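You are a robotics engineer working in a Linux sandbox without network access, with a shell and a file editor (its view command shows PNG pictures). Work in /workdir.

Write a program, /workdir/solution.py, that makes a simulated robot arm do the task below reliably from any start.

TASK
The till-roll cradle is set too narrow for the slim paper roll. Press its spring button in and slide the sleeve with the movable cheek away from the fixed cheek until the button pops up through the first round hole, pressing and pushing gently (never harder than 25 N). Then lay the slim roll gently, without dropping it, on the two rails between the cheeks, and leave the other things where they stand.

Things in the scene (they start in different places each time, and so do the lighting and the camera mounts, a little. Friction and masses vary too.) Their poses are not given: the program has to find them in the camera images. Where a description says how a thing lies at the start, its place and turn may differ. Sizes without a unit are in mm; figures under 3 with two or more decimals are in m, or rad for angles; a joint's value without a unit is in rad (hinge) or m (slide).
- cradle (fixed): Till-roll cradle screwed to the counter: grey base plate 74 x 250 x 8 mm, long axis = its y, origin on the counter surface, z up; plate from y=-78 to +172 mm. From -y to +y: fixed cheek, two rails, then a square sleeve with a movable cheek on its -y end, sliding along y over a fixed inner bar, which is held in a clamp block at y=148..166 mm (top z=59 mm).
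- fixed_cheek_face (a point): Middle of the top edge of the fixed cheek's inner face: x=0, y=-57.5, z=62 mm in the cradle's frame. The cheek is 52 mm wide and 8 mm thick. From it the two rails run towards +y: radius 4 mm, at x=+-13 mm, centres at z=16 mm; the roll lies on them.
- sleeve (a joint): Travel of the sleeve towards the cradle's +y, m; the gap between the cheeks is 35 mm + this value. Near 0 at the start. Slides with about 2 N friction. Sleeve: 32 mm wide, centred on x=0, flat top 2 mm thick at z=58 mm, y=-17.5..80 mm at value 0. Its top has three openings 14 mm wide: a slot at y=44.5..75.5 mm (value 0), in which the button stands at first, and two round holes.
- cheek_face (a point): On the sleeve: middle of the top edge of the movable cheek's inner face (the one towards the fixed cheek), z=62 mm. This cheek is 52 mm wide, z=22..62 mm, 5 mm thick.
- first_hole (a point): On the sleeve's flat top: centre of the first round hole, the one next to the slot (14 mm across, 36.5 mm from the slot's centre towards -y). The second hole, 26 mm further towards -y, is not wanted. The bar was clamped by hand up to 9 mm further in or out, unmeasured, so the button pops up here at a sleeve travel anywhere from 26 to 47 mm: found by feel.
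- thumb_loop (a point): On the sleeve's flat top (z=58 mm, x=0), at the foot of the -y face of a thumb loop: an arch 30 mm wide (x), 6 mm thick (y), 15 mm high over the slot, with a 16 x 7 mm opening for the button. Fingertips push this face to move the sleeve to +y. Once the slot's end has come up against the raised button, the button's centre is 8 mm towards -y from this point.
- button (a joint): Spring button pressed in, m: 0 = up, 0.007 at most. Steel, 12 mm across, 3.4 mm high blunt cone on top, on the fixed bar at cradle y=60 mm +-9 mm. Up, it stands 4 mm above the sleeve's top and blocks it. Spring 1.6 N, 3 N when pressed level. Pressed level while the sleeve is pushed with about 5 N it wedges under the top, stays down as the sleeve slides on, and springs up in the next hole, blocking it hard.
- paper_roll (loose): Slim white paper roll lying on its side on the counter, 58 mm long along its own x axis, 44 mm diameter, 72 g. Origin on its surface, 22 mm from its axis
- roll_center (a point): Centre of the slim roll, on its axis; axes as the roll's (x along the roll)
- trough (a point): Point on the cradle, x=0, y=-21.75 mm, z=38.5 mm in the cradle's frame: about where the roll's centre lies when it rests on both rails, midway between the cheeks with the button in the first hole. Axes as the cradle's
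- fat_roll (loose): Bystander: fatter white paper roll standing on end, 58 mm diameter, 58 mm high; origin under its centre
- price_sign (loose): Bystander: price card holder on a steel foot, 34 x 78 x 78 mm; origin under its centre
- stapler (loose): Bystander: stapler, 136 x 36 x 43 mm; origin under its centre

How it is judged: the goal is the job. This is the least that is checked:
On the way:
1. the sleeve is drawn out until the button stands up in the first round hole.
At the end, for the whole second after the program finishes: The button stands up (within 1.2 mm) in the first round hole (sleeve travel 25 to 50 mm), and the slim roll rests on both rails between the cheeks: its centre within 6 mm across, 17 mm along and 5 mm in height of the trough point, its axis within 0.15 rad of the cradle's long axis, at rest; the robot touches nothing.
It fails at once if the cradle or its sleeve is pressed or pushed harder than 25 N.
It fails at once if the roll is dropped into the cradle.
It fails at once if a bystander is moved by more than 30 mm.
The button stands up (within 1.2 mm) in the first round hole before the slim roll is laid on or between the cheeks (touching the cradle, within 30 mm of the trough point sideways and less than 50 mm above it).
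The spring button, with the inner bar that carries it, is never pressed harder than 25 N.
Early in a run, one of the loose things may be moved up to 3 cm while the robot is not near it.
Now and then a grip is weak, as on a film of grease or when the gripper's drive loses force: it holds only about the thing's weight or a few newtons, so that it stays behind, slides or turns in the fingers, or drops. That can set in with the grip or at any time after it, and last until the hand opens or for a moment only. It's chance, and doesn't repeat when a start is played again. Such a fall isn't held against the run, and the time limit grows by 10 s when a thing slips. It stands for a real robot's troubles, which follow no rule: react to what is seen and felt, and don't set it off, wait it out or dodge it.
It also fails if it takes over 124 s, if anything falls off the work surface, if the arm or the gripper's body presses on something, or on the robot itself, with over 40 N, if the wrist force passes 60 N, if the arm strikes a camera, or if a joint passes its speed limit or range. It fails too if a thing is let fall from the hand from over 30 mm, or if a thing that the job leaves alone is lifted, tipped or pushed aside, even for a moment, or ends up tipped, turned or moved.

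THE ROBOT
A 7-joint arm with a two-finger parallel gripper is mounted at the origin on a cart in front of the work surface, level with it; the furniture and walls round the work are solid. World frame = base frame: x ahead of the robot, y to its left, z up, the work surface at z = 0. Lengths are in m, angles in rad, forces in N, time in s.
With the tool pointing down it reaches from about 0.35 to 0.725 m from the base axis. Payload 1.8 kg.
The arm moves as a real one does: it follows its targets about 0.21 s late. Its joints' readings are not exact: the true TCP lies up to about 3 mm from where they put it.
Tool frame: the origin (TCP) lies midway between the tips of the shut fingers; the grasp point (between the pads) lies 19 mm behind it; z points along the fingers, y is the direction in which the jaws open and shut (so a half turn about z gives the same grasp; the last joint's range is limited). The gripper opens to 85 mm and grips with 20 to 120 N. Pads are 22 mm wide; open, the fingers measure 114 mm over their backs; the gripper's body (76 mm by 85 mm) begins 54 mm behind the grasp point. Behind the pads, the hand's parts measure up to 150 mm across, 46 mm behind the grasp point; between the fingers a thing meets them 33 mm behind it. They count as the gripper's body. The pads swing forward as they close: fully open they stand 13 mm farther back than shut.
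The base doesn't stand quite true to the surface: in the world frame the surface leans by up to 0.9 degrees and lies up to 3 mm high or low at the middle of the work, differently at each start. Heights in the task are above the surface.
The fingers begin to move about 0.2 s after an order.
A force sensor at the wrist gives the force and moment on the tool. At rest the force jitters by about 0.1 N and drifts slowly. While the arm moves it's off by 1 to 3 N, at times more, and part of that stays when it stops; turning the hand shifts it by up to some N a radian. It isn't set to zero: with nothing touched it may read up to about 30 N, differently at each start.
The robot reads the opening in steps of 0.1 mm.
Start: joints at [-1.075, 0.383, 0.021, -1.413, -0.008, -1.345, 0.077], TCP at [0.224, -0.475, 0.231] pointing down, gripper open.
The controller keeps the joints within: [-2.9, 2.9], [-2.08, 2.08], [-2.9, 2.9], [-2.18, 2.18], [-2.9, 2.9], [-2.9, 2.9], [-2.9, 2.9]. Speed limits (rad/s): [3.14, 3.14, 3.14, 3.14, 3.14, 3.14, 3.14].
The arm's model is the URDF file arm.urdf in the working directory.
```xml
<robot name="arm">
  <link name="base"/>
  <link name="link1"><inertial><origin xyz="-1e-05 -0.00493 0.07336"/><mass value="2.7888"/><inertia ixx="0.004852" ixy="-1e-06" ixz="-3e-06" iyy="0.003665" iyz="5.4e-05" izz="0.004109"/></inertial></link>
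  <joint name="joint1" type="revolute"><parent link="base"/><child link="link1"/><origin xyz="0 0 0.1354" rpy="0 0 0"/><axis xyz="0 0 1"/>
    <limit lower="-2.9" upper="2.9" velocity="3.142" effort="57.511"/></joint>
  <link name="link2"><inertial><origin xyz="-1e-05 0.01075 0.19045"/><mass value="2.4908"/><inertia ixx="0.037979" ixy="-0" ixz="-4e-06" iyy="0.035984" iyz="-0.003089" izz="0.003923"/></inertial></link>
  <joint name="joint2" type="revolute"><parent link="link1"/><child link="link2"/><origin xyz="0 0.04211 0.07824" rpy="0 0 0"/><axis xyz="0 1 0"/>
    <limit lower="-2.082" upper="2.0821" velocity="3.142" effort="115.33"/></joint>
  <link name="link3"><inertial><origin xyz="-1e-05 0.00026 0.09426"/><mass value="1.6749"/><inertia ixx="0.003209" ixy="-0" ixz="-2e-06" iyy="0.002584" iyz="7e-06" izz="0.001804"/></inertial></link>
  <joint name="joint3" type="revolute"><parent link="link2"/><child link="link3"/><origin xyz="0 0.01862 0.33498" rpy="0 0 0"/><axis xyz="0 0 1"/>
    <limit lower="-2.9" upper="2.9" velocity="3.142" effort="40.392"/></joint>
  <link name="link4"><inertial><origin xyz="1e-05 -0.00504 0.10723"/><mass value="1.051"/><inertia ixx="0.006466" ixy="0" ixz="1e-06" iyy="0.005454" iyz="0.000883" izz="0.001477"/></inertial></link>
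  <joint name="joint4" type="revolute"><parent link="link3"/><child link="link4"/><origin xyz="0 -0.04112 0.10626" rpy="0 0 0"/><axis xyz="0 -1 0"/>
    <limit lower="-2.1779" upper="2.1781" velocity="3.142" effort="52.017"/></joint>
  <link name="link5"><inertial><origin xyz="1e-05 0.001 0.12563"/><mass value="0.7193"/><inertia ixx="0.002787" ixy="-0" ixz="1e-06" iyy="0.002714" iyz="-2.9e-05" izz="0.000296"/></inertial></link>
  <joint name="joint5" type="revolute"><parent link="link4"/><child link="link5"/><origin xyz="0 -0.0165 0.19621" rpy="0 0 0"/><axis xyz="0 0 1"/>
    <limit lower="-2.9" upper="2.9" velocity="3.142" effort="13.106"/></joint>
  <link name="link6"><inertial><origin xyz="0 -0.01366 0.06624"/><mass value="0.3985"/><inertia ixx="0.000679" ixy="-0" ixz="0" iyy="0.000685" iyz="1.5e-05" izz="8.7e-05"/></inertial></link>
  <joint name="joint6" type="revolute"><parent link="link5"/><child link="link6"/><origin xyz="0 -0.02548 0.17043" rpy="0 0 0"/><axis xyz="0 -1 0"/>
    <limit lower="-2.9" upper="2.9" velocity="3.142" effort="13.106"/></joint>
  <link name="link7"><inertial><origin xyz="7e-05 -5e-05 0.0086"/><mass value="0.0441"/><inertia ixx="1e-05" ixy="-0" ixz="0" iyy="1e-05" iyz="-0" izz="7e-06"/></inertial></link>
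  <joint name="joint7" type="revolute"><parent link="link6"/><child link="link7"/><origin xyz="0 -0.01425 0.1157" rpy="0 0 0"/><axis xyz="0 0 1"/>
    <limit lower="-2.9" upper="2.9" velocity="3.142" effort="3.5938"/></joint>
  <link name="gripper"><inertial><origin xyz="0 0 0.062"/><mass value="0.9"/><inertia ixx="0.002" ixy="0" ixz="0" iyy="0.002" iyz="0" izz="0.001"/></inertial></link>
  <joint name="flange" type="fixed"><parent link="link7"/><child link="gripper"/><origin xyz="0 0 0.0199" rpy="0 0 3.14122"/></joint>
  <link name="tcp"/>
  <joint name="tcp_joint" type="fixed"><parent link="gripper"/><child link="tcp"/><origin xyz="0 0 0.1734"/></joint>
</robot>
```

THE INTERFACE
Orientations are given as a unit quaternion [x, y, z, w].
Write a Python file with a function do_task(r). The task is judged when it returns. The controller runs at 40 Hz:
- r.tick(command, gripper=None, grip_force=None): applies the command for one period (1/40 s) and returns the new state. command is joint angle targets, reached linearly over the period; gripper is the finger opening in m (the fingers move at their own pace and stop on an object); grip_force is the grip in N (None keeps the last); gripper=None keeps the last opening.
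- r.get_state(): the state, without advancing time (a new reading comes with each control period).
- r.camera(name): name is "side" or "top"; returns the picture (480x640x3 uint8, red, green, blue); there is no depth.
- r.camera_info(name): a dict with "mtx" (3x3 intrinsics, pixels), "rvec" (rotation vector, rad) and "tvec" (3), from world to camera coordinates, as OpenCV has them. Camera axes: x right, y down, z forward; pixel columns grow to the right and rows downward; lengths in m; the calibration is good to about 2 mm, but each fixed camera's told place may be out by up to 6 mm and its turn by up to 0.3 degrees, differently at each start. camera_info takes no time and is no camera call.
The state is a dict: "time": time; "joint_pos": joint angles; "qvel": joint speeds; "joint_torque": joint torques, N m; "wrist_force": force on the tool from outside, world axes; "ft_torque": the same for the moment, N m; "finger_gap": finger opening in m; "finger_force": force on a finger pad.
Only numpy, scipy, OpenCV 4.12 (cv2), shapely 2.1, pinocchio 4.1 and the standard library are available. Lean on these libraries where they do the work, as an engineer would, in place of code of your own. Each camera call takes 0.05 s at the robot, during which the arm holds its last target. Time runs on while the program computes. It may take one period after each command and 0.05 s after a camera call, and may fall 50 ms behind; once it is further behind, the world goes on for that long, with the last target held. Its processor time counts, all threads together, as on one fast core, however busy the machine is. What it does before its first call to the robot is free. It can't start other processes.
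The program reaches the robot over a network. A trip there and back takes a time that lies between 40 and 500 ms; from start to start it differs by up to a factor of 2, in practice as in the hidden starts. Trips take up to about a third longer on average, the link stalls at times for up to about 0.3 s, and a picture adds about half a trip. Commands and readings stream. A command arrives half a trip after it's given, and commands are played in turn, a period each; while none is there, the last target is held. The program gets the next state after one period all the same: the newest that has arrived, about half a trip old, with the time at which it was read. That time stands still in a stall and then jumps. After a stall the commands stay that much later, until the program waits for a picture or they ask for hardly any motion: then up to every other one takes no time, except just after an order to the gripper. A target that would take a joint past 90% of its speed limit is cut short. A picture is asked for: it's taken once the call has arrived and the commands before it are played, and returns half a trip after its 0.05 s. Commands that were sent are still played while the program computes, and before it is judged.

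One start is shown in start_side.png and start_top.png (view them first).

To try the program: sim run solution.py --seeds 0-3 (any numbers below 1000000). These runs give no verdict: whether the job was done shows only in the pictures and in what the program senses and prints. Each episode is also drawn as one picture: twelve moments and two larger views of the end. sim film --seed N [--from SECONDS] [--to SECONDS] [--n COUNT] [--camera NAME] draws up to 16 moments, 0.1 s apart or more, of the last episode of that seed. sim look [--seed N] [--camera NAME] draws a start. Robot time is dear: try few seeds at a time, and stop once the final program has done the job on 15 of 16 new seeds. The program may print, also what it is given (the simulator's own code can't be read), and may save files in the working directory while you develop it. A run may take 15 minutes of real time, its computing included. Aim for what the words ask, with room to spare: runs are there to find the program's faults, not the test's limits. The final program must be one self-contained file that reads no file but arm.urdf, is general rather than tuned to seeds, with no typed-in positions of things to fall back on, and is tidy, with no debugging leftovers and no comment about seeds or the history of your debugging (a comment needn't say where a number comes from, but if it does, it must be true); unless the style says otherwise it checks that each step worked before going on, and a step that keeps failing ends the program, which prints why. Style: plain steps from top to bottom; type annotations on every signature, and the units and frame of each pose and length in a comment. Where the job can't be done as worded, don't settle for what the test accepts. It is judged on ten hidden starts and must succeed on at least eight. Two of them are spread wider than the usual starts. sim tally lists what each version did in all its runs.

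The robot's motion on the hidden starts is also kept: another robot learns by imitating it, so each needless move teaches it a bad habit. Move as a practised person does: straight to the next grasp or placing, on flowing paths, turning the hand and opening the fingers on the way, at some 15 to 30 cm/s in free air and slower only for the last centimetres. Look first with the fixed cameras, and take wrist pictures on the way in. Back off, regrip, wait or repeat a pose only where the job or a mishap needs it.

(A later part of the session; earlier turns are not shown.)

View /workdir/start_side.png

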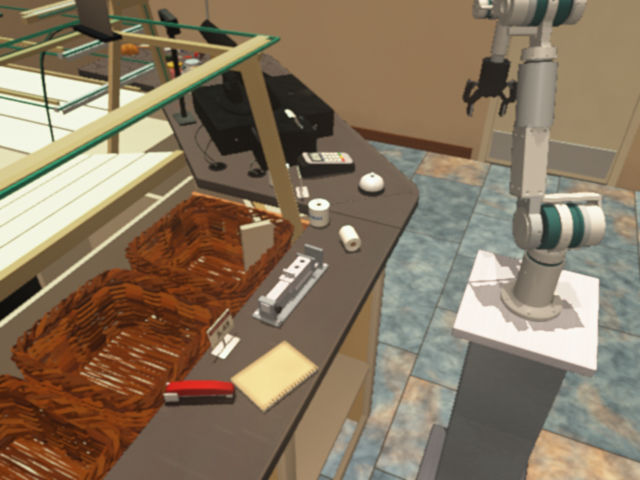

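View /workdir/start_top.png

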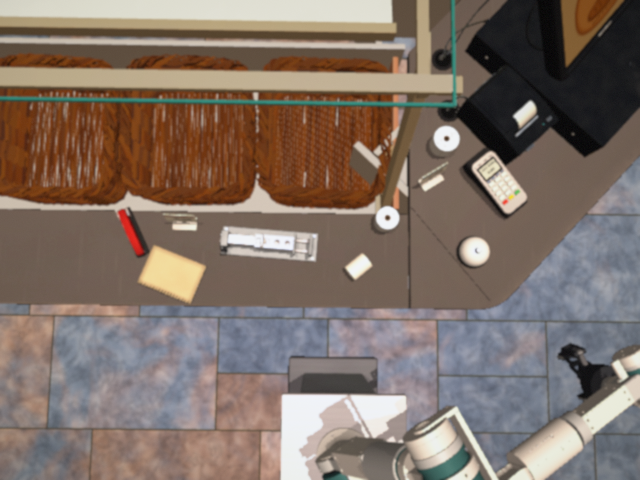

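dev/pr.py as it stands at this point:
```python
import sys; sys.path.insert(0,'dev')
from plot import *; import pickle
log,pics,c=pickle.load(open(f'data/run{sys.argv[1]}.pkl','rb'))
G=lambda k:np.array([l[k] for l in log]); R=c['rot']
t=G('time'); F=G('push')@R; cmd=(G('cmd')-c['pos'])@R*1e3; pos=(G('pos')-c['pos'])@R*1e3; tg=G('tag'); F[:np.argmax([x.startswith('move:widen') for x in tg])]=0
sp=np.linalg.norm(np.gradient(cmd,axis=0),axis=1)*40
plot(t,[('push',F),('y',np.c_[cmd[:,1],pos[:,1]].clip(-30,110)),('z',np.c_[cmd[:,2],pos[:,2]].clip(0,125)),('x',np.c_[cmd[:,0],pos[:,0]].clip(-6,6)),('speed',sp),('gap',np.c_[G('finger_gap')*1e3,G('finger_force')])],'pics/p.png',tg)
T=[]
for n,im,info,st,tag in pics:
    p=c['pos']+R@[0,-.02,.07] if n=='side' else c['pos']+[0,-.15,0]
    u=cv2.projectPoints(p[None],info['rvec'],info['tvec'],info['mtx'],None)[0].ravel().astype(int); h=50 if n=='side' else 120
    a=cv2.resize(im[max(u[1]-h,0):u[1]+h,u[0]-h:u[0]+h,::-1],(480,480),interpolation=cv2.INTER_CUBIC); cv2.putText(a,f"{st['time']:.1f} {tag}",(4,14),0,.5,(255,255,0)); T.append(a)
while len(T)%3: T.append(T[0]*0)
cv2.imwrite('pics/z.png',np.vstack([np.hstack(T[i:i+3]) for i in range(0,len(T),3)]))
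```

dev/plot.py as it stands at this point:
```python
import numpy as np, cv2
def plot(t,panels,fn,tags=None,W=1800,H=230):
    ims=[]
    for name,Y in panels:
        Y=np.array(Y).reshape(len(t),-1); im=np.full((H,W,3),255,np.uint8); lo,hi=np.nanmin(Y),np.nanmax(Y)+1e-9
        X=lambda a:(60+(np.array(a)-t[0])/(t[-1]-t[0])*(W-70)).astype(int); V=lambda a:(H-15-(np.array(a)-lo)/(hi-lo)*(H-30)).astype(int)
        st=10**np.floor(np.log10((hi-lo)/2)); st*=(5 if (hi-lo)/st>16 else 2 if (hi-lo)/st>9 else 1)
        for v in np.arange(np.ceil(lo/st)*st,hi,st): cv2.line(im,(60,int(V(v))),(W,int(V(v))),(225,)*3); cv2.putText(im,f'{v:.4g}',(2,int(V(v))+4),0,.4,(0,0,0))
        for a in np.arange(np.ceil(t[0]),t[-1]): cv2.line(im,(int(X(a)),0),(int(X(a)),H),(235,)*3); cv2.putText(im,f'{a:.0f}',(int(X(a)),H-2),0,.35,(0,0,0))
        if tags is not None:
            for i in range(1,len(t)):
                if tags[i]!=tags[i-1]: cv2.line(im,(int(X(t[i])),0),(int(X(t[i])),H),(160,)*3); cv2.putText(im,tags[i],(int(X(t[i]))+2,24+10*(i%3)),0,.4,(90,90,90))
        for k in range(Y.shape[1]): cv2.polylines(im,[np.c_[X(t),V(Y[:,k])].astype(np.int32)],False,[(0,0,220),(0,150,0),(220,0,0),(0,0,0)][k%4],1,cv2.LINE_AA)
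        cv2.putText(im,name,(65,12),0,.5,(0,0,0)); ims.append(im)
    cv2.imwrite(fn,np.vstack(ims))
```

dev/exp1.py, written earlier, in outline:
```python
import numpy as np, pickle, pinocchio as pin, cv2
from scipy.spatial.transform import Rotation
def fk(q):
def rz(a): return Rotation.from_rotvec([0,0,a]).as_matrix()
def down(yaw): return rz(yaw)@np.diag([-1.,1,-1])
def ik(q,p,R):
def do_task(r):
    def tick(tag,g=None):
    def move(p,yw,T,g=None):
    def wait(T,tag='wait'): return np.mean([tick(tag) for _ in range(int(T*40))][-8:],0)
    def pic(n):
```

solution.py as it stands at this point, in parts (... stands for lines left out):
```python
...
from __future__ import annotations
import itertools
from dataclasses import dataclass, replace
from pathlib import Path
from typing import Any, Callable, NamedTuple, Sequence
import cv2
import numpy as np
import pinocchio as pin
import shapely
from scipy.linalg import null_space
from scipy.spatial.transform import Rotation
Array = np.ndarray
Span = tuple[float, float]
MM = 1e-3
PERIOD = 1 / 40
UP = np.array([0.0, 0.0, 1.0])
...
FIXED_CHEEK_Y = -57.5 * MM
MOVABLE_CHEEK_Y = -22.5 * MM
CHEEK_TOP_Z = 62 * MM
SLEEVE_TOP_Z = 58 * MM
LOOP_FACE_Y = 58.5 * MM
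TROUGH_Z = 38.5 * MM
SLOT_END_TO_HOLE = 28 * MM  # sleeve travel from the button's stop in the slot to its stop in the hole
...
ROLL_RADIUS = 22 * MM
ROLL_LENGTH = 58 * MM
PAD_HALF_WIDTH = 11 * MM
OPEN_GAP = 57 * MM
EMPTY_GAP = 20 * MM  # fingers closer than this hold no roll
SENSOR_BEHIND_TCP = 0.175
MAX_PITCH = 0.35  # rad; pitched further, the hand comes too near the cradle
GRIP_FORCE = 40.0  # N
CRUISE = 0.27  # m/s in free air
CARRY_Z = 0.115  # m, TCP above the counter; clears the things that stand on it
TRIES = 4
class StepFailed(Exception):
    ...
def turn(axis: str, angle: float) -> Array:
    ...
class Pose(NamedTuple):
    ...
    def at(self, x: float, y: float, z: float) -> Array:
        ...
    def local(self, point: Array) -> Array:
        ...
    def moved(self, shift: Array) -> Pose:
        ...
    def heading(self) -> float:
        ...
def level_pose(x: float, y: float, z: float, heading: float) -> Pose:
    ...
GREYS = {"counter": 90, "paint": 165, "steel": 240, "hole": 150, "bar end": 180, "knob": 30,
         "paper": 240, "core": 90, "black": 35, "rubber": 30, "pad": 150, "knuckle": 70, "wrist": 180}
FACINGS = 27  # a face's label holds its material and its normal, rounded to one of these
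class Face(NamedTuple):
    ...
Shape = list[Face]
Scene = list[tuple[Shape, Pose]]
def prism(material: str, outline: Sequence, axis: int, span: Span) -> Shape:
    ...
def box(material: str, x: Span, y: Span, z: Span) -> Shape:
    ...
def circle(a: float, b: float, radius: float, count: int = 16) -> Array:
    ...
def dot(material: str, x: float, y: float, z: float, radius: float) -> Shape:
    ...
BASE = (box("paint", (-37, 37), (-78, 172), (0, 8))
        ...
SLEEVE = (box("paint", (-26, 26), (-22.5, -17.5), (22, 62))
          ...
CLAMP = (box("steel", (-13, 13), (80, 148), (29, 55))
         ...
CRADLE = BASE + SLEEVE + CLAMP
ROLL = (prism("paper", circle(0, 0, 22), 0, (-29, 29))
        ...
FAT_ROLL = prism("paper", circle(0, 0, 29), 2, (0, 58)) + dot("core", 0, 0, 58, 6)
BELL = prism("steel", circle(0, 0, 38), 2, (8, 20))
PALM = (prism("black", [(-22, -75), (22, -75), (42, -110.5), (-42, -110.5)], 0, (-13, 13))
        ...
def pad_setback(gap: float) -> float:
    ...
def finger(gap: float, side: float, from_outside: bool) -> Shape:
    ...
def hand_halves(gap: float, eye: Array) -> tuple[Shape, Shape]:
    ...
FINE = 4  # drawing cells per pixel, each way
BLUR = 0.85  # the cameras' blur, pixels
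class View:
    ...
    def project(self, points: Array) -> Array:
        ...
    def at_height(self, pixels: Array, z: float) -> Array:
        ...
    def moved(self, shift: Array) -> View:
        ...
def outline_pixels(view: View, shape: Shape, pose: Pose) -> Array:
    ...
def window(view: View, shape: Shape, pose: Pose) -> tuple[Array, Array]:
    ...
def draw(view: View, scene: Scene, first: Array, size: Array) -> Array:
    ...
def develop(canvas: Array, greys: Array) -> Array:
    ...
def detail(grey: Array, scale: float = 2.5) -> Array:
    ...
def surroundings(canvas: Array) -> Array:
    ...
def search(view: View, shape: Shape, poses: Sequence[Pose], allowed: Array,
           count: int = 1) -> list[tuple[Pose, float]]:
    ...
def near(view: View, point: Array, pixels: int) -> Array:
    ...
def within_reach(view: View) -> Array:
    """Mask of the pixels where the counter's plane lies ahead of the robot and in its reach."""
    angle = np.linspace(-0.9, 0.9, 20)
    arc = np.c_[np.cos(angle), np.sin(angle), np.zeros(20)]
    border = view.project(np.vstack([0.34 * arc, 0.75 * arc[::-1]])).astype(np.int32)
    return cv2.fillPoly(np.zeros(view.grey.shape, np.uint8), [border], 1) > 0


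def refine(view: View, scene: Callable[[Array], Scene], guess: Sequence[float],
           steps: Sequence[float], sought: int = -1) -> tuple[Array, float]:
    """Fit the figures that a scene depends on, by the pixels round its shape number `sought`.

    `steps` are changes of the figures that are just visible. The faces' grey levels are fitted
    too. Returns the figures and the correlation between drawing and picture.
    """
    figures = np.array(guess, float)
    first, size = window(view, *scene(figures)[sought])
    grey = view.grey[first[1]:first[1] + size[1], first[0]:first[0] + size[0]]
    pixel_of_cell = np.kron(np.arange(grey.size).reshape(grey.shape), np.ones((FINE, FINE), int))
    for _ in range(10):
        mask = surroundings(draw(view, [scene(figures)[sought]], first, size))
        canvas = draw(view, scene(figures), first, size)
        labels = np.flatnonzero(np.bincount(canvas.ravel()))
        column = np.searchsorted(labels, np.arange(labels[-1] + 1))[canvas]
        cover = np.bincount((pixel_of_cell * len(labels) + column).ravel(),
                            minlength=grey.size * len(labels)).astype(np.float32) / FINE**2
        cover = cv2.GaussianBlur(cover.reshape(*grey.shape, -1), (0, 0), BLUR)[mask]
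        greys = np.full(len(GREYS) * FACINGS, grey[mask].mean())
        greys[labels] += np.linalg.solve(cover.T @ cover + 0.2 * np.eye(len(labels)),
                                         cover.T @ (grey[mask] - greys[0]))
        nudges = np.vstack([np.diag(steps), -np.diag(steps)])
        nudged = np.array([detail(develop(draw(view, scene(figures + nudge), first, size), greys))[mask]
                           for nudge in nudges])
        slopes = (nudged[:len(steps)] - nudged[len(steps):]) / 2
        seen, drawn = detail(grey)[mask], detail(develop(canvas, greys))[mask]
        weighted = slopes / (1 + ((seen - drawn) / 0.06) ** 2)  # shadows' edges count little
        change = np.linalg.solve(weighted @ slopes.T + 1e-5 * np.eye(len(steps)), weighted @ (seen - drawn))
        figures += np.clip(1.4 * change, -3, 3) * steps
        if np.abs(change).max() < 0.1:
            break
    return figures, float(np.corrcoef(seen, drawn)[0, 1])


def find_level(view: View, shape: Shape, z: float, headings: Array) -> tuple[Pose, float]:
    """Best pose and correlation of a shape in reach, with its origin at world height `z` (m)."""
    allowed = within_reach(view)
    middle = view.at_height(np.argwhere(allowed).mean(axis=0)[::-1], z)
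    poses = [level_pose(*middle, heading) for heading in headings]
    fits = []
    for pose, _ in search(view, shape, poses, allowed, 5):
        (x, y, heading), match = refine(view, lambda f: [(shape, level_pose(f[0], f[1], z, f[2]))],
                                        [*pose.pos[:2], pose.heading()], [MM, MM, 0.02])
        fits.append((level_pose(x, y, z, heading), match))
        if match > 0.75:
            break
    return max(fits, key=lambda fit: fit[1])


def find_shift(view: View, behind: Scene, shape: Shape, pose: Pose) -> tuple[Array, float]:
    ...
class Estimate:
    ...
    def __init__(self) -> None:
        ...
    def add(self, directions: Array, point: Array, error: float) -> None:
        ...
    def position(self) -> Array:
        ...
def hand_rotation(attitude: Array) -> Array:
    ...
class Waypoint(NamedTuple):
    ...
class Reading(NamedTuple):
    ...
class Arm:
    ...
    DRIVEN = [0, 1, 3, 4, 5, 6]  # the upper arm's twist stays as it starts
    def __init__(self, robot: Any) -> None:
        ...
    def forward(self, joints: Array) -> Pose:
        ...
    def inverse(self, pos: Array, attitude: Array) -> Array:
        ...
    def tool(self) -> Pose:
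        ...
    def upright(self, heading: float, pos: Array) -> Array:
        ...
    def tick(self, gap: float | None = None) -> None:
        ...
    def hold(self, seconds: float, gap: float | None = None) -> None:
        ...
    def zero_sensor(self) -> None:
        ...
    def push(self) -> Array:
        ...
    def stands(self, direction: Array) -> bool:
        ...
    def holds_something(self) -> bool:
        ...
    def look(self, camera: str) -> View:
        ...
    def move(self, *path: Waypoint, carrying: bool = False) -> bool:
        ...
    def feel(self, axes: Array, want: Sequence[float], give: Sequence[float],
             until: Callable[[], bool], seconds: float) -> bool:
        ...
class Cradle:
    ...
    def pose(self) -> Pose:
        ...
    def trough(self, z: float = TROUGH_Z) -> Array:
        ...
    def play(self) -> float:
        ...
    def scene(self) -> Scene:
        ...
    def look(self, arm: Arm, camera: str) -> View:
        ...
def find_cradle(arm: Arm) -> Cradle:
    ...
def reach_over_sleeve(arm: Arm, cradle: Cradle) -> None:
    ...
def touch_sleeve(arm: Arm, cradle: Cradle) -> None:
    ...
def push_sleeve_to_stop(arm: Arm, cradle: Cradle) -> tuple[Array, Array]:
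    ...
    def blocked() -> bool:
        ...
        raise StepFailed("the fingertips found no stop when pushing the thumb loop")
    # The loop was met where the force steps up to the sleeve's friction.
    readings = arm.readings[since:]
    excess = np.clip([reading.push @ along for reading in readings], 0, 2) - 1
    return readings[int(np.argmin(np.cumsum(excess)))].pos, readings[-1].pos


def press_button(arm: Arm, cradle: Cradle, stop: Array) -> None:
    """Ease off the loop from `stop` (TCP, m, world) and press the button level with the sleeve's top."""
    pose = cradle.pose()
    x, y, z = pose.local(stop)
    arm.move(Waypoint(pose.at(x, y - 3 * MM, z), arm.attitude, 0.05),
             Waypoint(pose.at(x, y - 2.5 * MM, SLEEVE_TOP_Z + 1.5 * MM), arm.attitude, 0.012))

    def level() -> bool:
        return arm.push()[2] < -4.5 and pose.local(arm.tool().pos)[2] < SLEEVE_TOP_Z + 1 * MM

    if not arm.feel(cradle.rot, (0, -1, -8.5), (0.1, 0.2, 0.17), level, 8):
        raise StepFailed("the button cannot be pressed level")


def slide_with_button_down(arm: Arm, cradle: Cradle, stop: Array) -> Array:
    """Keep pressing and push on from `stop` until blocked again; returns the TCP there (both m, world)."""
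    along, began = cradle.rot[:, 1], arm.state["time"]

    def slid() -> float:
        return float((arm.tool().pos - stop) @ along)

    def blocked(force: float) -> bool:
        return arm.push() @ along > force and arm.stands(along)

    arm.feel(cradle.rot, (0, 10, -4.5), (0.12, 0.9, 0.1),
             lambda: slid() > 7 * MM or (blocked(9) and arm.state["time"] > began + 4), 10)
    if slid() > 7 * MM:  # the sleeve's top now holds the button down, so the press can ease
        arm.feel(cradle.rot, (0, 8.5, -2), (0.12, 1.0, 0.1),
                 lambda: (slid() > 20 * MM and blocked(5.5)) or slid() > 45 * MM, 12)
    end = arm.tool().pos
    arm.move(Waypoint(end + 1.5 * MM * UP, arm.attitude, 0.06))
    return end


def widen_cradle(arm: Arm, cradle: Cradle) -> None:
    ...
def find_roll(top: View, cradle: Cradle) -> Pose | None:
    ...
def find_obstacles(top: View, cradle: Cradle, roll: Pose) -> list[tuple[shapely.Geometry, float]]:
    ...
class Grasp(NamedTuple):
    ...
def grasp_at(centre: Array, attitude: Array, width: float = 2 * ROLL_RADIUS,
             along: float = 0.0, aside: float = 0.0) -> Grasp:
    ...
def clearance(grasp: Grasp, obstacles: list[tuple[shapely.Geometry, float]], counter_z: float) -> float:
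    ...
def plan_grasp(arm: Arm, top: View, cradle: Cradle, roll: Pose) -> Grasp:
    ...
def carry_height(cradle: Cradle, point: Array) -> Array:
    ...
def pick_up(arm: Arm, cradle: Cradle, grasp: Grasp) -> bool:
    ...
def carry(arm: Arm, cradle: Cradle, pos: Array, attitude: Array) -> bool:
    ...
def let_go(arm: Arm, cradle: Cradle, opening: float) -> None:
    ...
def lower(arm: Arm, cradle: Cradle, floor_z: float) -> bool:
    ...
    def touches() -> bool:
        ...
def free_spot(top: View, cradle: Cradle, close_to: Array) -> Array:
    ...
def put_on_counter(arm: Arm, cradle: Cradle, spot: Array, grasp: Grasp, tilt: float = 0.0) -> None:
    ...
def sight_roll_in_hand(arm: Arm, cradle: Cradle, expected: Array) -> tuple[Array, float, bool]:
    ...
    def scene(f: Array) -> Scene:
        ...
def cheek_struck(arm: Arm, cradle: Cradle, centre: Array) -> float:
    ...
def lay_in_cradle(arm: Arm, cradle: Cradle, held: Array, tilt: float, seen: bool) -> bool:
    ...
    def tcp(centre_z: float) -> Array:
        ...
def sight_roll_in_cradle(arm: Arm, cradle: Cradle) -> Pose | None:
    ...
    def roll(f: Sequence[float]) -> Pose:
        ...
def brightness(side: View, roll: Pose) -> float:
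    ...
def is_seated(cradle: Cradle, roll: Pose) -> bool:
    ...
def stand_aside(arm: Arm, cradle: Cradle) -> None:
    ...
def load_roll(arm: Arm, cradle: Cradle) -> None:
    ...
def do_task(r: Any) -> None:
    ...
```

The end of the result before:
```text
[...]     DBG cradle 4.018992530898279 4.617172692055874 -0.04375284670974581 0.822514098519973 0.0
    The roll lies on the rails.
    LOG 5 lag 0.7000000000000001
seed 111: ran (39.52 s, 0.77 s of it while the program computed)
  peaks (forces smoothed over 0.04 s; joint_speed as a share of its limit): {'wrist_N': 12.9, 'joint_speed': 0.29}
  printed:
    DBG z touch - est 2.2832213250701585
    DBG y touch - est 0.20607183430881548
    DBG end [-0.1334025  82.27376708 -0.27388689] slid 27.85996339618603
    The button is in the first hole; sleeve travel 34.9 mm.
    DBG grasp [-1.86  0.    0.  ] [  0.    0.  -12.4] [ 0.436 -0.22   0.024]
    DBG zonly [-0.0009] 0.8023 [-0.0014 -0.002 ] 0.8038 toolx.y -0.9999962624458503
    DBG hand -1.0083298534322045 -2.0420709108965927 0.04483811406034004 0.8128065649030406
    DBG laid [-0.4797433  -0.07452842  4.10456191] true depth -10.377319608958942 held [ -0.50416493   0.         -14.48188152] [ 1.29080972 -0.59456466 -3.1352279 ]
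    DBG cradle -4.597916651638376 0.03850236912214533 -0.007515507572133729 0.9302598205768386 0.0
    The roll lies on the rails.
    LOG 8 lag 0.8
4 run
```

```bash
cd /workdir; python dev/pr.py 5; cp pics/z.png pics/z2.png; python dev/pr.py 8
```

View /workdir/pics/p.png

View /workdir/pics/z2.png

View /workdir/pics/z.png

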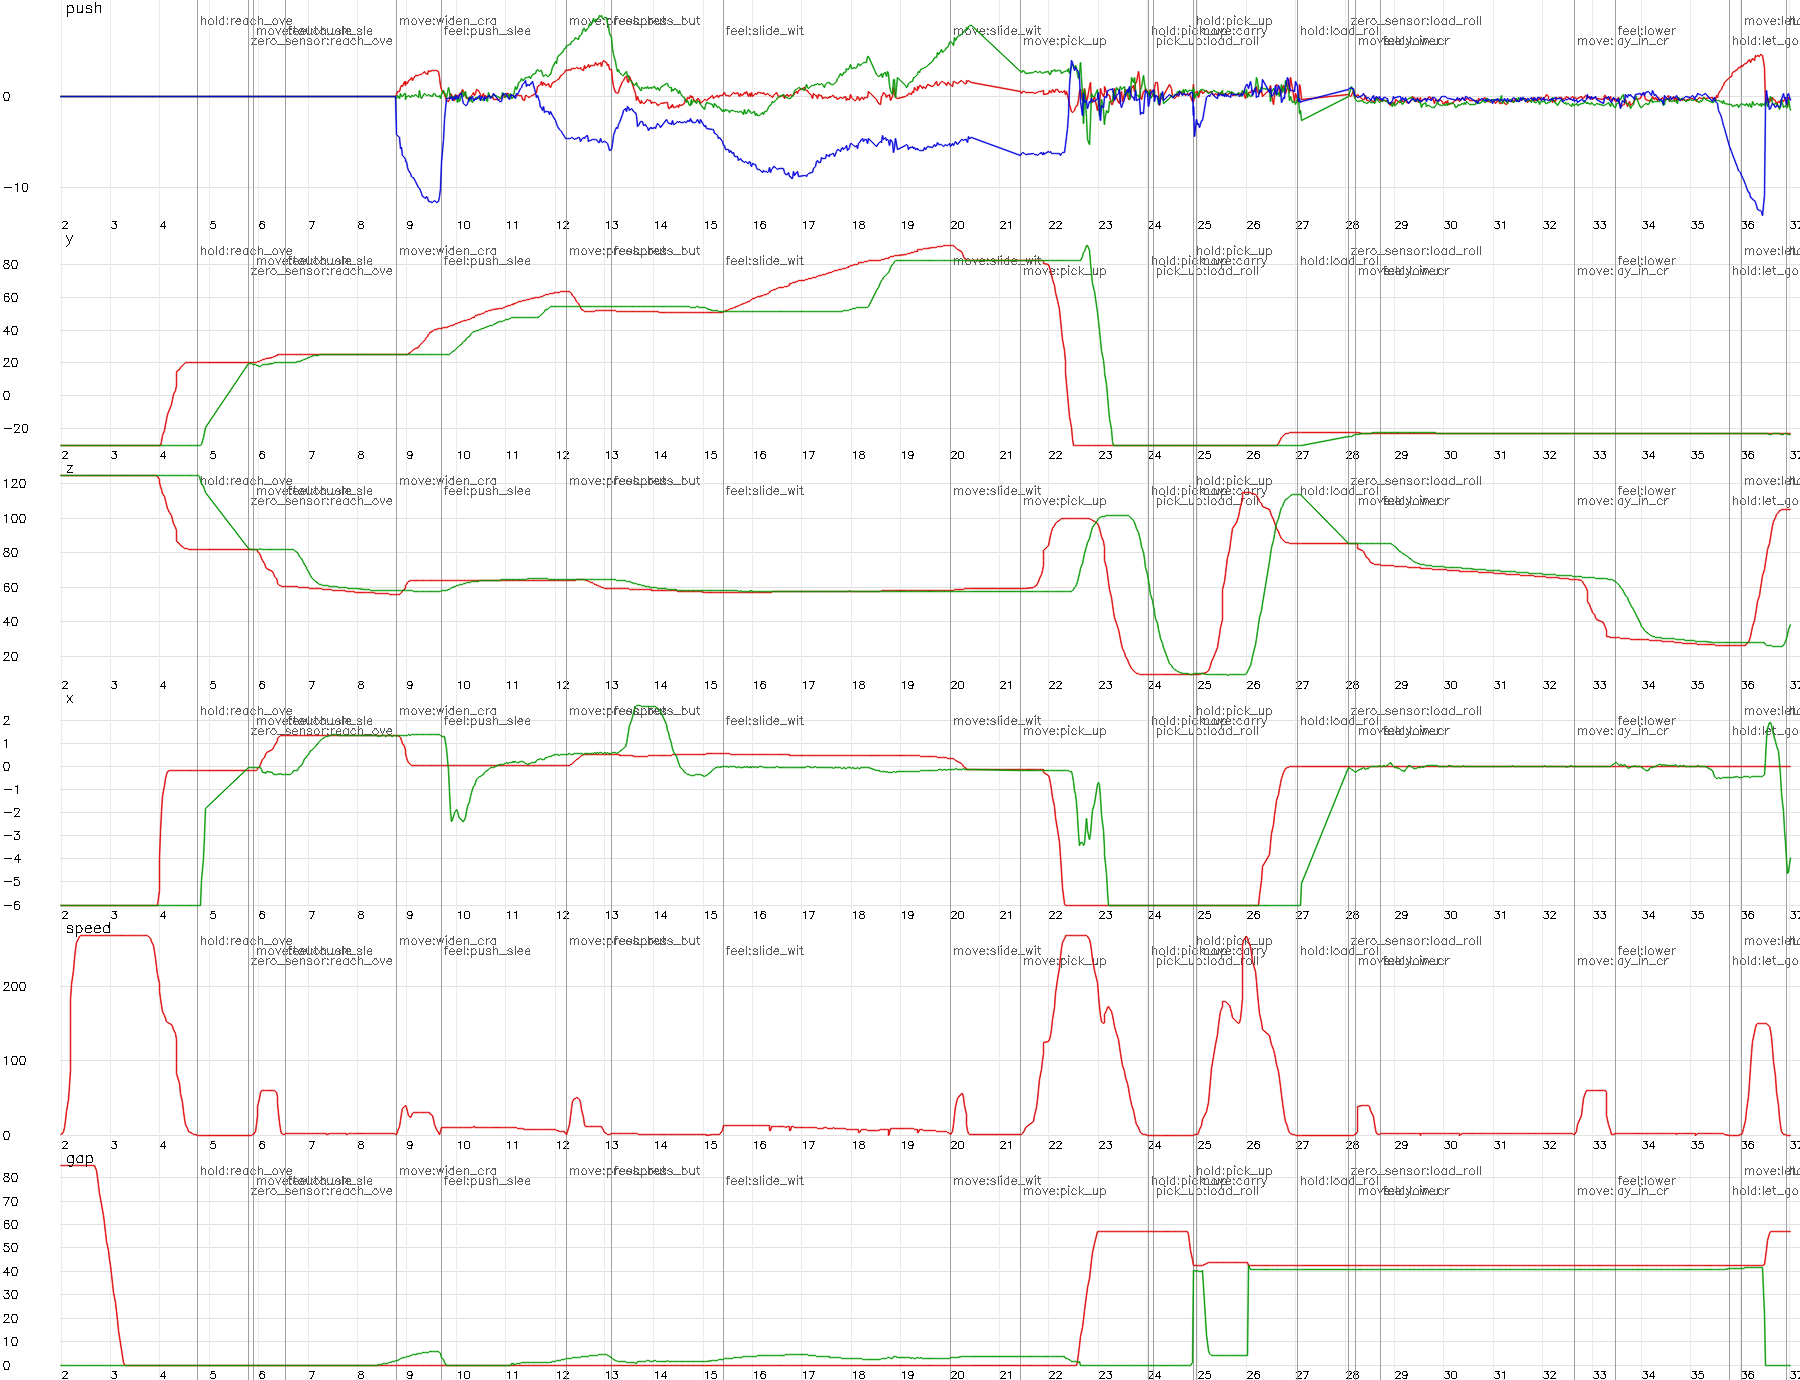

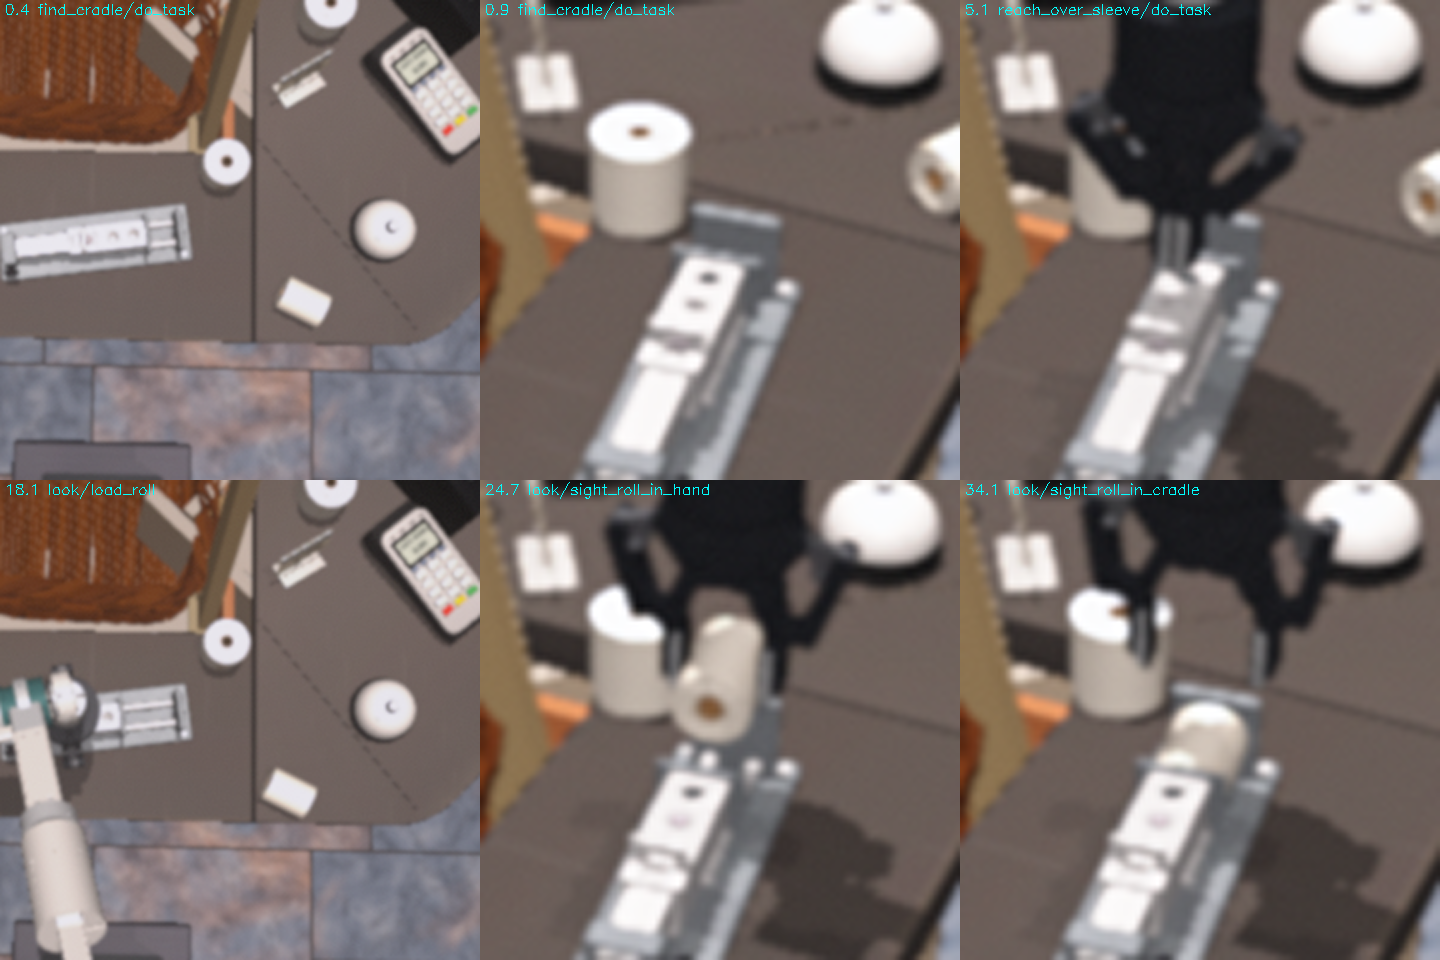

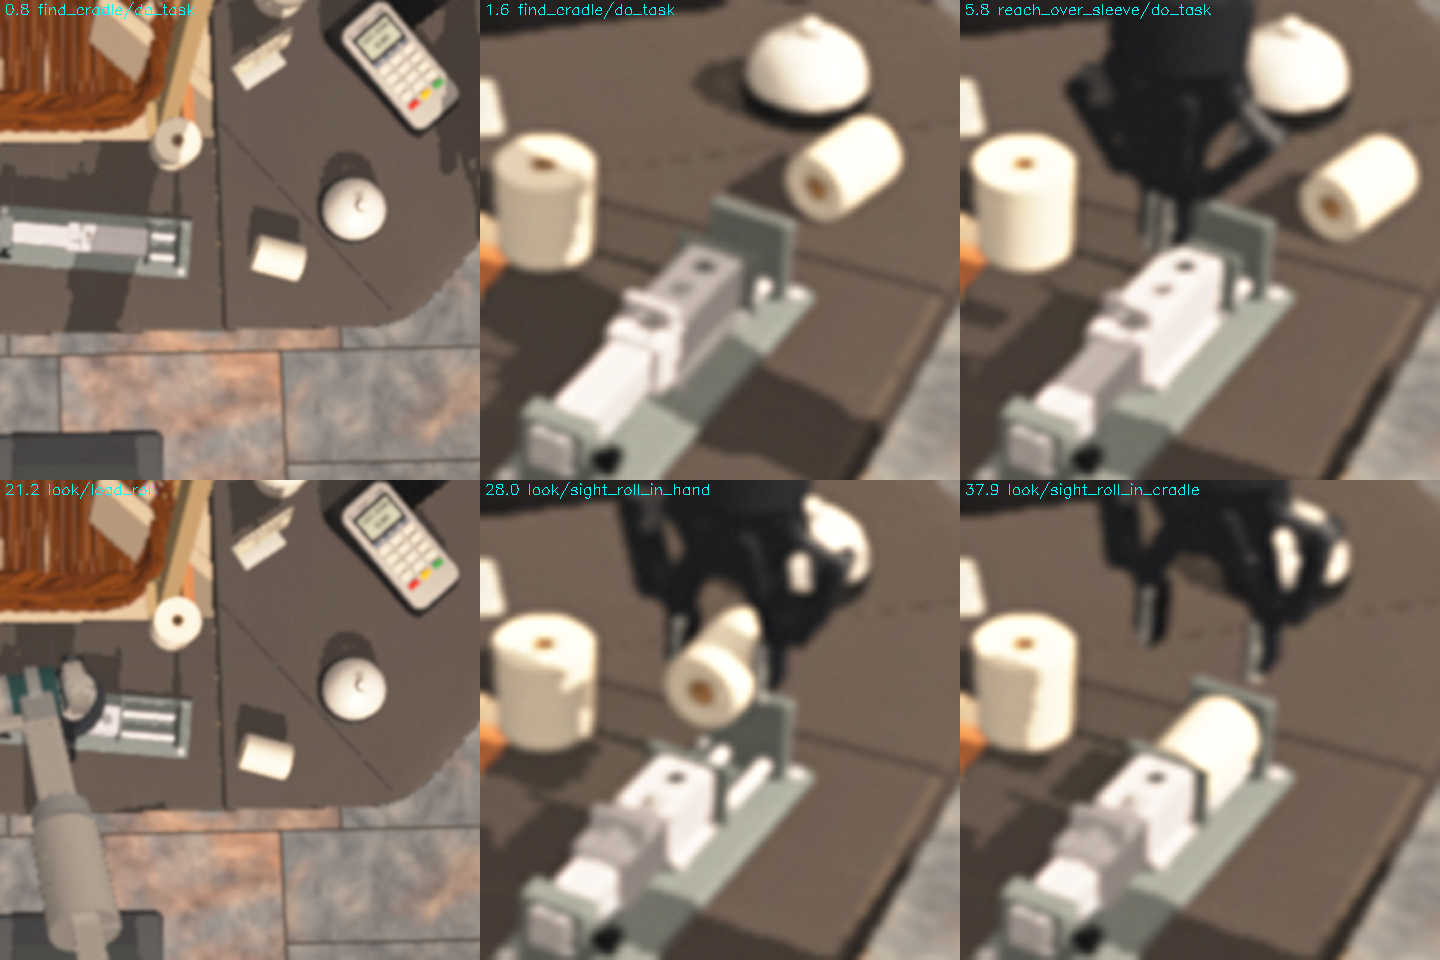

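```bash
cd /workdir; cat > dev/ps.py <<'E'
import sys; sys.path.insert(0,'dev')
from plot import *; import pickle; from exp1 import M,D,pin
ims=[]
for k in sys.argv[1:]:
    log,pics,c=pickle.load(open(f'data/run{k}.pkl','rb')); R=c['rot']
    i=[n for n,l in enumerate(log) if 'push_slee' in l['tag']][0]; j=[n for n,l in enumerate(log) if 'slide_wit' in l['tag']][-1]; log=log[i:j]
    G=lambda k:np.array([l[k] for l in log])
    tau=np.array([l['joint_torque']-pin.computeGeneralizedGravity(M,D,l['joint_pos']) for l in log])
    plot(G('time'),[(f'{k} push',G('push')@R),('y',np.c_[(G('cmd')-c['pos'])@R[:,1],(G('pos')-c['pos'])@R[:,1]]*1e3),('tau 1 3 4 5x3',tau[:,[0,2,3,4]]*[1,1,1,3])],'pics/p.png',G('tag'),W=650,H=230); ims.append(cv2.imread('pics/p.png'))
while len(ims)%3: ims.append(ims[0]*0)
cv2.imwrite('pics/p.png',np.vstack([np.hstack(ims[i:i+3]) for i in range(0,len(ims),3)]))
E
python dev/ps.py 2 3 5 6 7 8
```

View /workdir/pics/p.png

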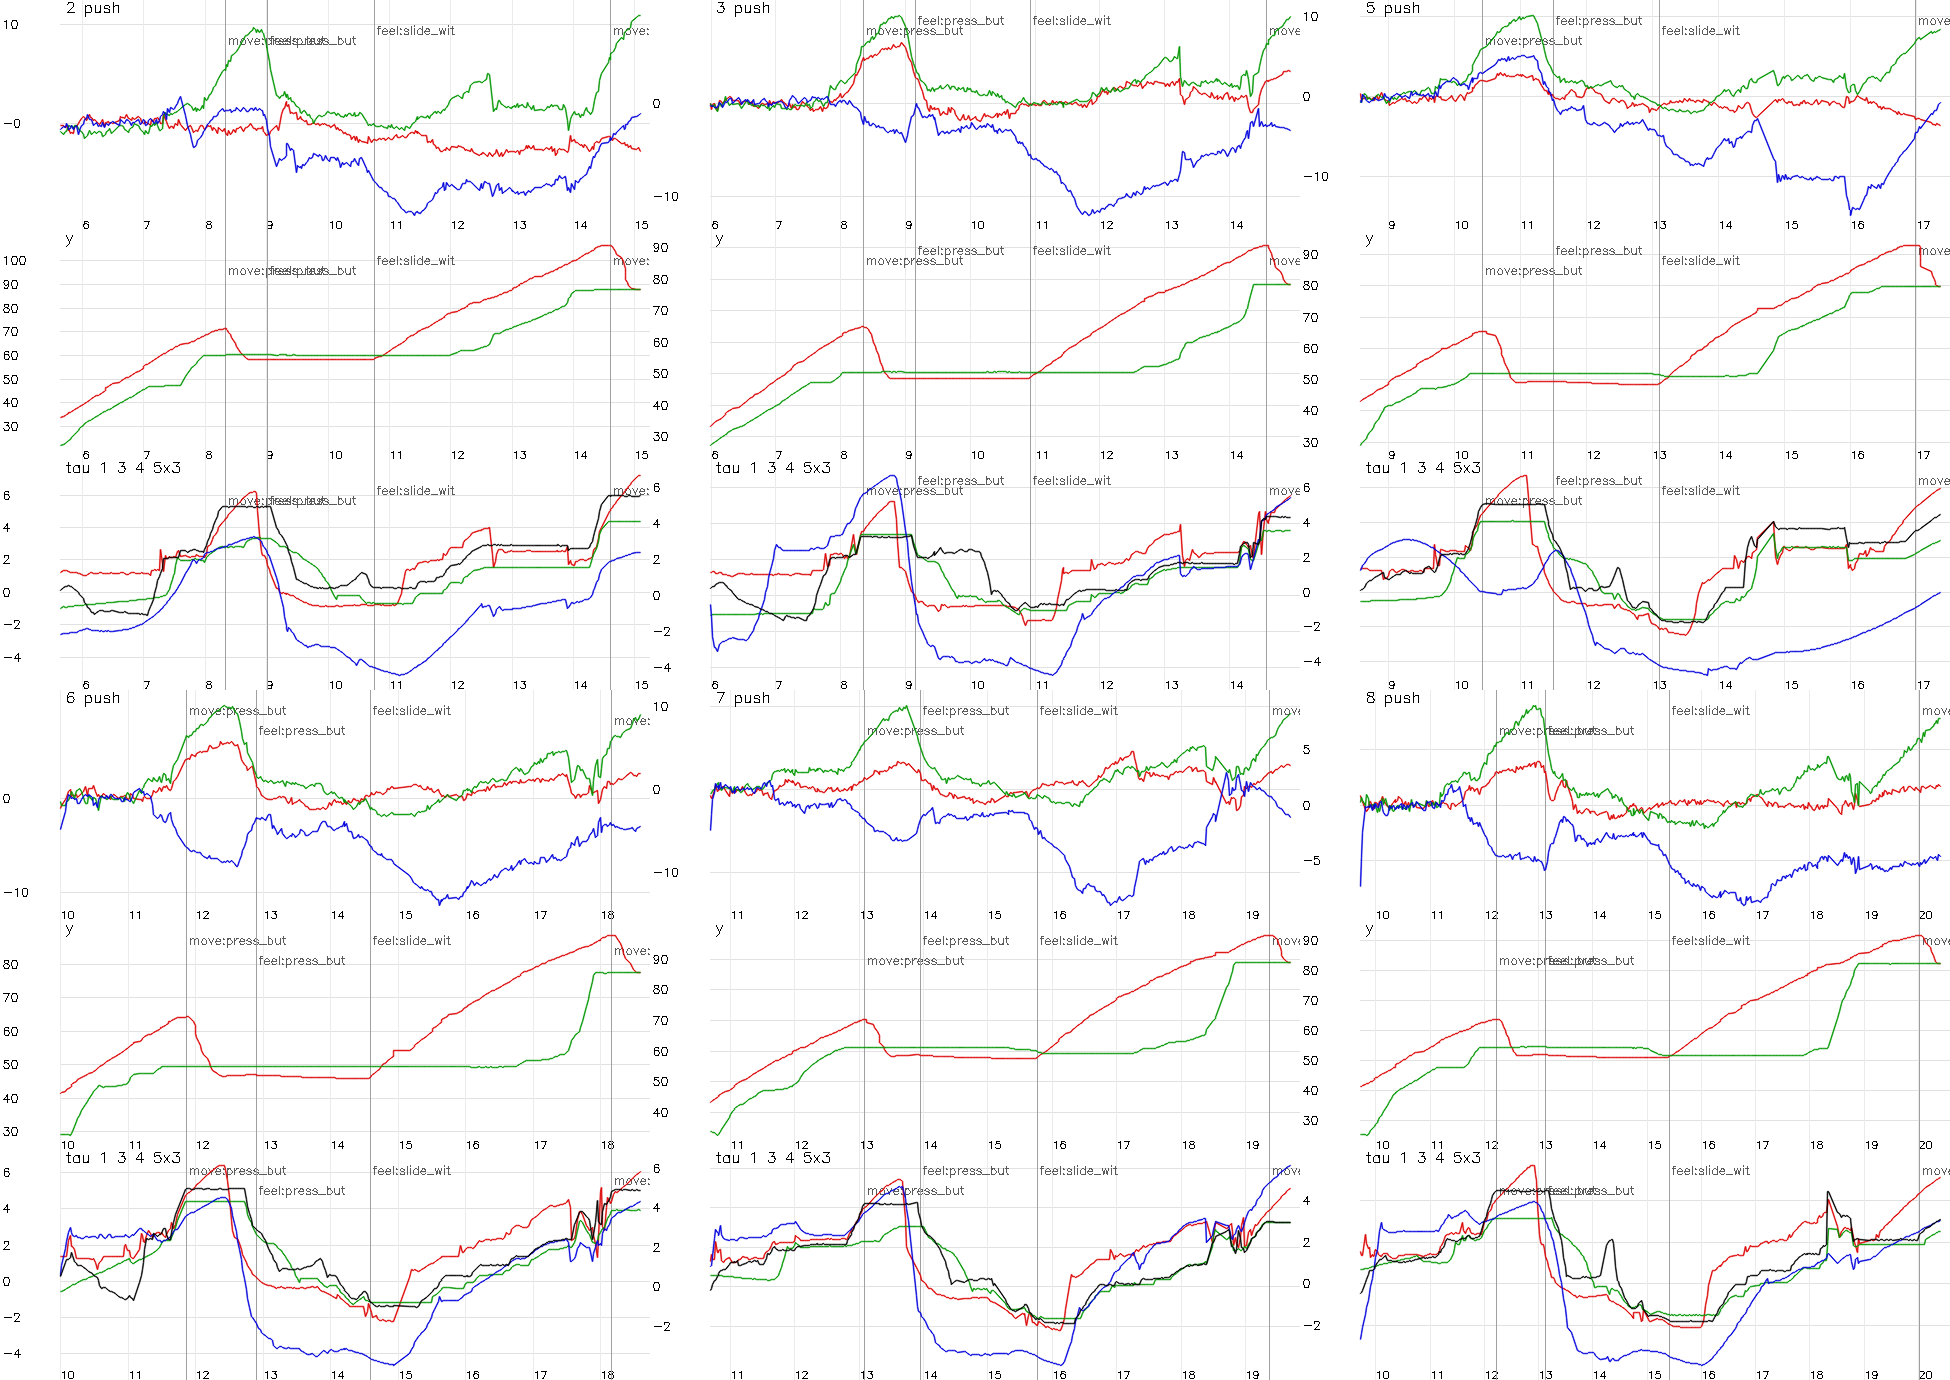

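```bash
cd /workdir; python - <<'E'
s=open('solution.py').read()
a=s.index('def refine('); b=s.index('def find_level')
s=s[:a]+'''class Patch:
    """The part of a picture on and next to a shape."""

    def __init__(self, view: View, shape: Shape, pose: Pose) -> None:
        self.view = view
        self.first, self.size = window(view, shape, pose)
        self.mask = surroundings(draw(view, [(shape, pose)], self.first, self.size))
        self.grey = view.grey[self.first[1]:, self.first[0]:][:self.size[1], :self.size[0]]
        self.seen = detail(self.grey)[self.mask]

    def greys(self, scene: Scene) -> Array:
        """The grey level per label with which a scene looks most like the patch."""
        canvas = draw(self.view, scene, self.first, self.size)
        labels = np.flatnonzero(np.bincount(canvas.ravel()))
        rank = np.searchsorted(labels, np.arange(labels[-1] + 1))[canvas]
        pixel = np.arange(self.grey.size).reshape(self.grey.shape).repeat(FINE, 0).repeat(FINE, 1)
        cover = np.bincount((pixel * len(labels) + rank).ravel(), minlength=self.grey.size * len(labels))
        cover = cover.astype(np.float32).reshape(*self.grey.shape, -1) / FINE**2
        cover = cv2.GaussianBlur(cover, (0, 0), BLUR)[self.mask]
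        greys = np.full(len(GREYS) * FACINGS, self.grey[self.mask].mean())
        greys[labels] += np.linalg.solve(cover.T @ cover + 0.2 * np.eye(len(labels)),
                                         cover.T @ (self.grey[self.mask] - greys[0]))
        return greys

    def drawn(self, scene: Scene, greys: Array) -> Array:
        """The contrast that a scene would show in the patch."""
        return detail(develop(draw(self.view, scene, self.first, self.size), greys))[self.mask]

    def match(self, scene: Scene) -> float:
        """Correlation between a scene and the patch."""
        return float(np.corrcoef(self.seen, self.drawn(scene, self.greys(scene)))[0, 1])


def refine(view: View, scene: Callable[[Array], Scene], guess: Sequence[float],
           steps: Sequence[float], sought: int = -1) -> tuple[Array, float]:
    """Fit the figures that a scene depends on, by the pixels round its shape number `sought`.

    `steps` are changes of the figures that are just visible. Returns the figures and the match.
    """
    figures = np.array(guess, float)
    for _ in range(10):
        patch = Patch(view, *scene(figures)[sought])
        greys = patch.greys(scene(figures))
        slopes = np.array([patch.drawn(scene(figures + step), greys) - patch.drawn(scene(figures - step), greys)
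                           for step in np.diag(steps)]) / 2
        miss = patch.seen - patch.drawn(scene(figures), greys)
        weighted = slopes / (1 + (miss / 0.06) ** 2)  # the edges of shadows count little
        change = np.linalg.solve(weighted @ slopes.T + 1e-5 * np.eye(len(steps)), weighted @ miss)
        figures += np.clip(1.4 * change, -3, 3) * steps
        if np.abs(change).max() < 0.1:
            break
    return figures, patch.match(scene(figures))


'''+s[b:]
a=s.index('def press_button'); b=s.index('def slide_with_button_down')
s=s[:a]+'''def press_button(arm: Arm, cradle: Cradle, stop: Array) -> None:
    """Ease off the loop at `stop` (TCP, m, world) and press the button level with the sleeve's top.

    The pads grip too well to slide down the loop while they push it. The easing is kept short,
    or the joints would wind up backwards and the sleeve would later set off with a jump.
    """
    pose = cradle.pose()
    x, y, z = pose.local(stop)
    arm.move(Waypoint(pose.at(x, y - 1.5 * MM, z), arm.attitude, 0.05),
             Waypoint(pose.at(x, y - 0.2 * MM, SLEEVE_TOP_Z + 1 * MM), arm.attitude, 0.012))

    def level() -> bool:
        return arm.push()[2] < -4.5 and pose.local(arm.tool().pos)[2] < SLEEVE_TOP_Z + 0.8 * MM

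    if not arm.feel(cradle.rot, (0, 1, -10), (0.1, 0.15, 0.16), level, 8):
        raise StepFailed("the button cannot be pressed level")


'''+s[b:]
s=s.replace("(0, 10, -4.5), (0.12, 0.9, 0.1)","(0, 10, -6), (0.12, 0.9, 0.1)").replace("(0, 8.5, -2), (0.12, 1.0, 0.1)","(0, 8.5, -4), (0.12, 1.0, 0.1)")
open('solution.py','w').write(s)
E
cat > dev/t7.py <<'E'
import sys; sys.path.insert(0,'.'); sys.path.insert(0,'dev')
from solution import *; import pickle; from exp1 import fk
np.set_printoptions(suppress=True,linewidth=200,precision=2)
def mk(img,info):
    R=cv2.Rodrigues(info['rvec'])[0]; return View(img.mean(axis=2,dtype=np.float32),info['mtx'],R,-R.T@info['tvec'])
def load(k):
    log,pics,c=pickle.load(open(f'data/run{k}.pkl','rb')); e=Estimate(); e.add(np.eye(3),c['pos'],1)
    return log,pics,Cradle(c['rot'],c['in_top'],c['in_side'],e,c['travel'])
if __name__=='__main__':
  for k in sys.argv[1:]:
    log,pics,cr=load(k); pose=cr.pose(); base,*front=cr.scene(); mid=pose.local(cr.trough())[1]
    for n,im,info,st,tag in pics:
        if 'sight' not in tag: continue
        side=mk(im,info).moved(pose.pos-cr.in_side)
        roll=lambda f:Pose(pose.at(0,f[0],f[1]),pose.rot@turn('z',np.pi/2)@turn('y',f[2]))
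        sc=lambda f:[base,(ROLL,roll(f)),*front]
        P=Patch(side,box('paper',(-22,22),(-29,29),(16,70)),Pose(cr.trough(0),cr.rot))
        f,m=refine(side,lambda f:sc([f[0],TROUGH_Z,0]),[mid],[MM],1)
        o=f'{k} {tag[-9:]} empty {P.match([base,*front]):.2f} seated y {(f[0]-mid)*1e3:.1f} {P.match(sc([f[0],TROUGH_Z,0])):.2f}'
        if 'cradle' in tag:
          for z,t in ((0.055, 0.7), (0.055, -0.7), (0.046, np.pi / 2)):
            g,m=refine(side,sc,(mid,z,t),(MM,MM,.04),1); o+=f' | {(g-[mid,TROUGH_Z,0])*[1e3,1e3,1]} {P.match(sc(g)):.2f}'
          l=[l for l in log if 'lower' in l['tag']][-1]; o+=f" tcp y {(pose.local(l['pos'])[1]-mid)*1e3:.1f}"
        print(o)
E
OMP_NUM_THREADS=1 python dev/t7.py 0 2 3 4 5 6 7 8
```

```text
0 l_in_hand empty 0.34 seated y -1.2 0.31
0 in_cradle empty 0.41 seated y -0.9 0.74 | [-0.19 12.86  0.41] 0.58 | [-1.19 15.33 -0.65] 0.46 | [6.4  4.11 1.16] 0.48 tcp y -2.2
2 l_in_hand empty 0.52 seated y -11.7 0.47
2 in_cradle empty 0.40 seated y -0.6 0.77 | [ 0.62  1.61 -0.04] 0.77 | [-2.07 15.46 -0.6 ] 0.68 | [4.03 3.01 1.37] 0.71 tcp y 9.0
3 l_in_hand empty 0.35 seated y 1.2 0.37
3 in_cradle empty 0.47 seated y 0.1 0.66 | [ 3.86  1.65 -0.05] 0.67 | [ 1.04 16.63 -0.72] 0.51 | [-0.67  7.61  1.58] 0.53 tcp y -0.2
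4 l_in_hand empty 0.56 seated y 6.6 0.54
4 in_cradle empty 0.43 seated y 2.4 0.76 | [-17.85   6.4    0.67] 0.62 | [ 1.7  13.42 -0.58] 0.65 | [ -9.22 -11.34   1.44] 0.71 tcp y 1.1
5 l_in_hand empty 0.58 seated y 0.1 0.53
5 in_cradle empty 0.42 seated y -1.1 0.76 | [-4.35 17.26  0.96] 0.71 | [-11.92   5.06  -0.66] 0.71 | [-11.76   3.86   1.77] 0.64 tcp y 0.7
6 l_in_hand empty 0.28 seated y -2.2 0.24
6 in_cradle empty 0.02 seated y 1.3 0.59 | [-12.02   7.68   0.42] 0.38 | [-7.53 10.28 -0.81] 0.57 | [14.21  8.4   1.25] 0.30 tcp y 0.9
7 l_in_hand empty 0.43 seated y 14.1 0.42
7 in_cradle empty 0.34 seated y 1.3 0.77 | [-3.26  3.71  0.23] 0.64 | [-3.97 10.09 -0.72] 0.46 | [1.15 0.28 1.1 ] 0.55 tcp y -1.3
8 l_in_hand empty 0.73 seated y -0.4 0.53
8 in_cradle empty 0.23 seated y -4.5 0.91 | [0.57 2.63 0.53] 0.72 | [-8.96 10.89 -0.61] 0.71 | [-3.94  2.25  1.16] 0.61 tcp y -0.6
```

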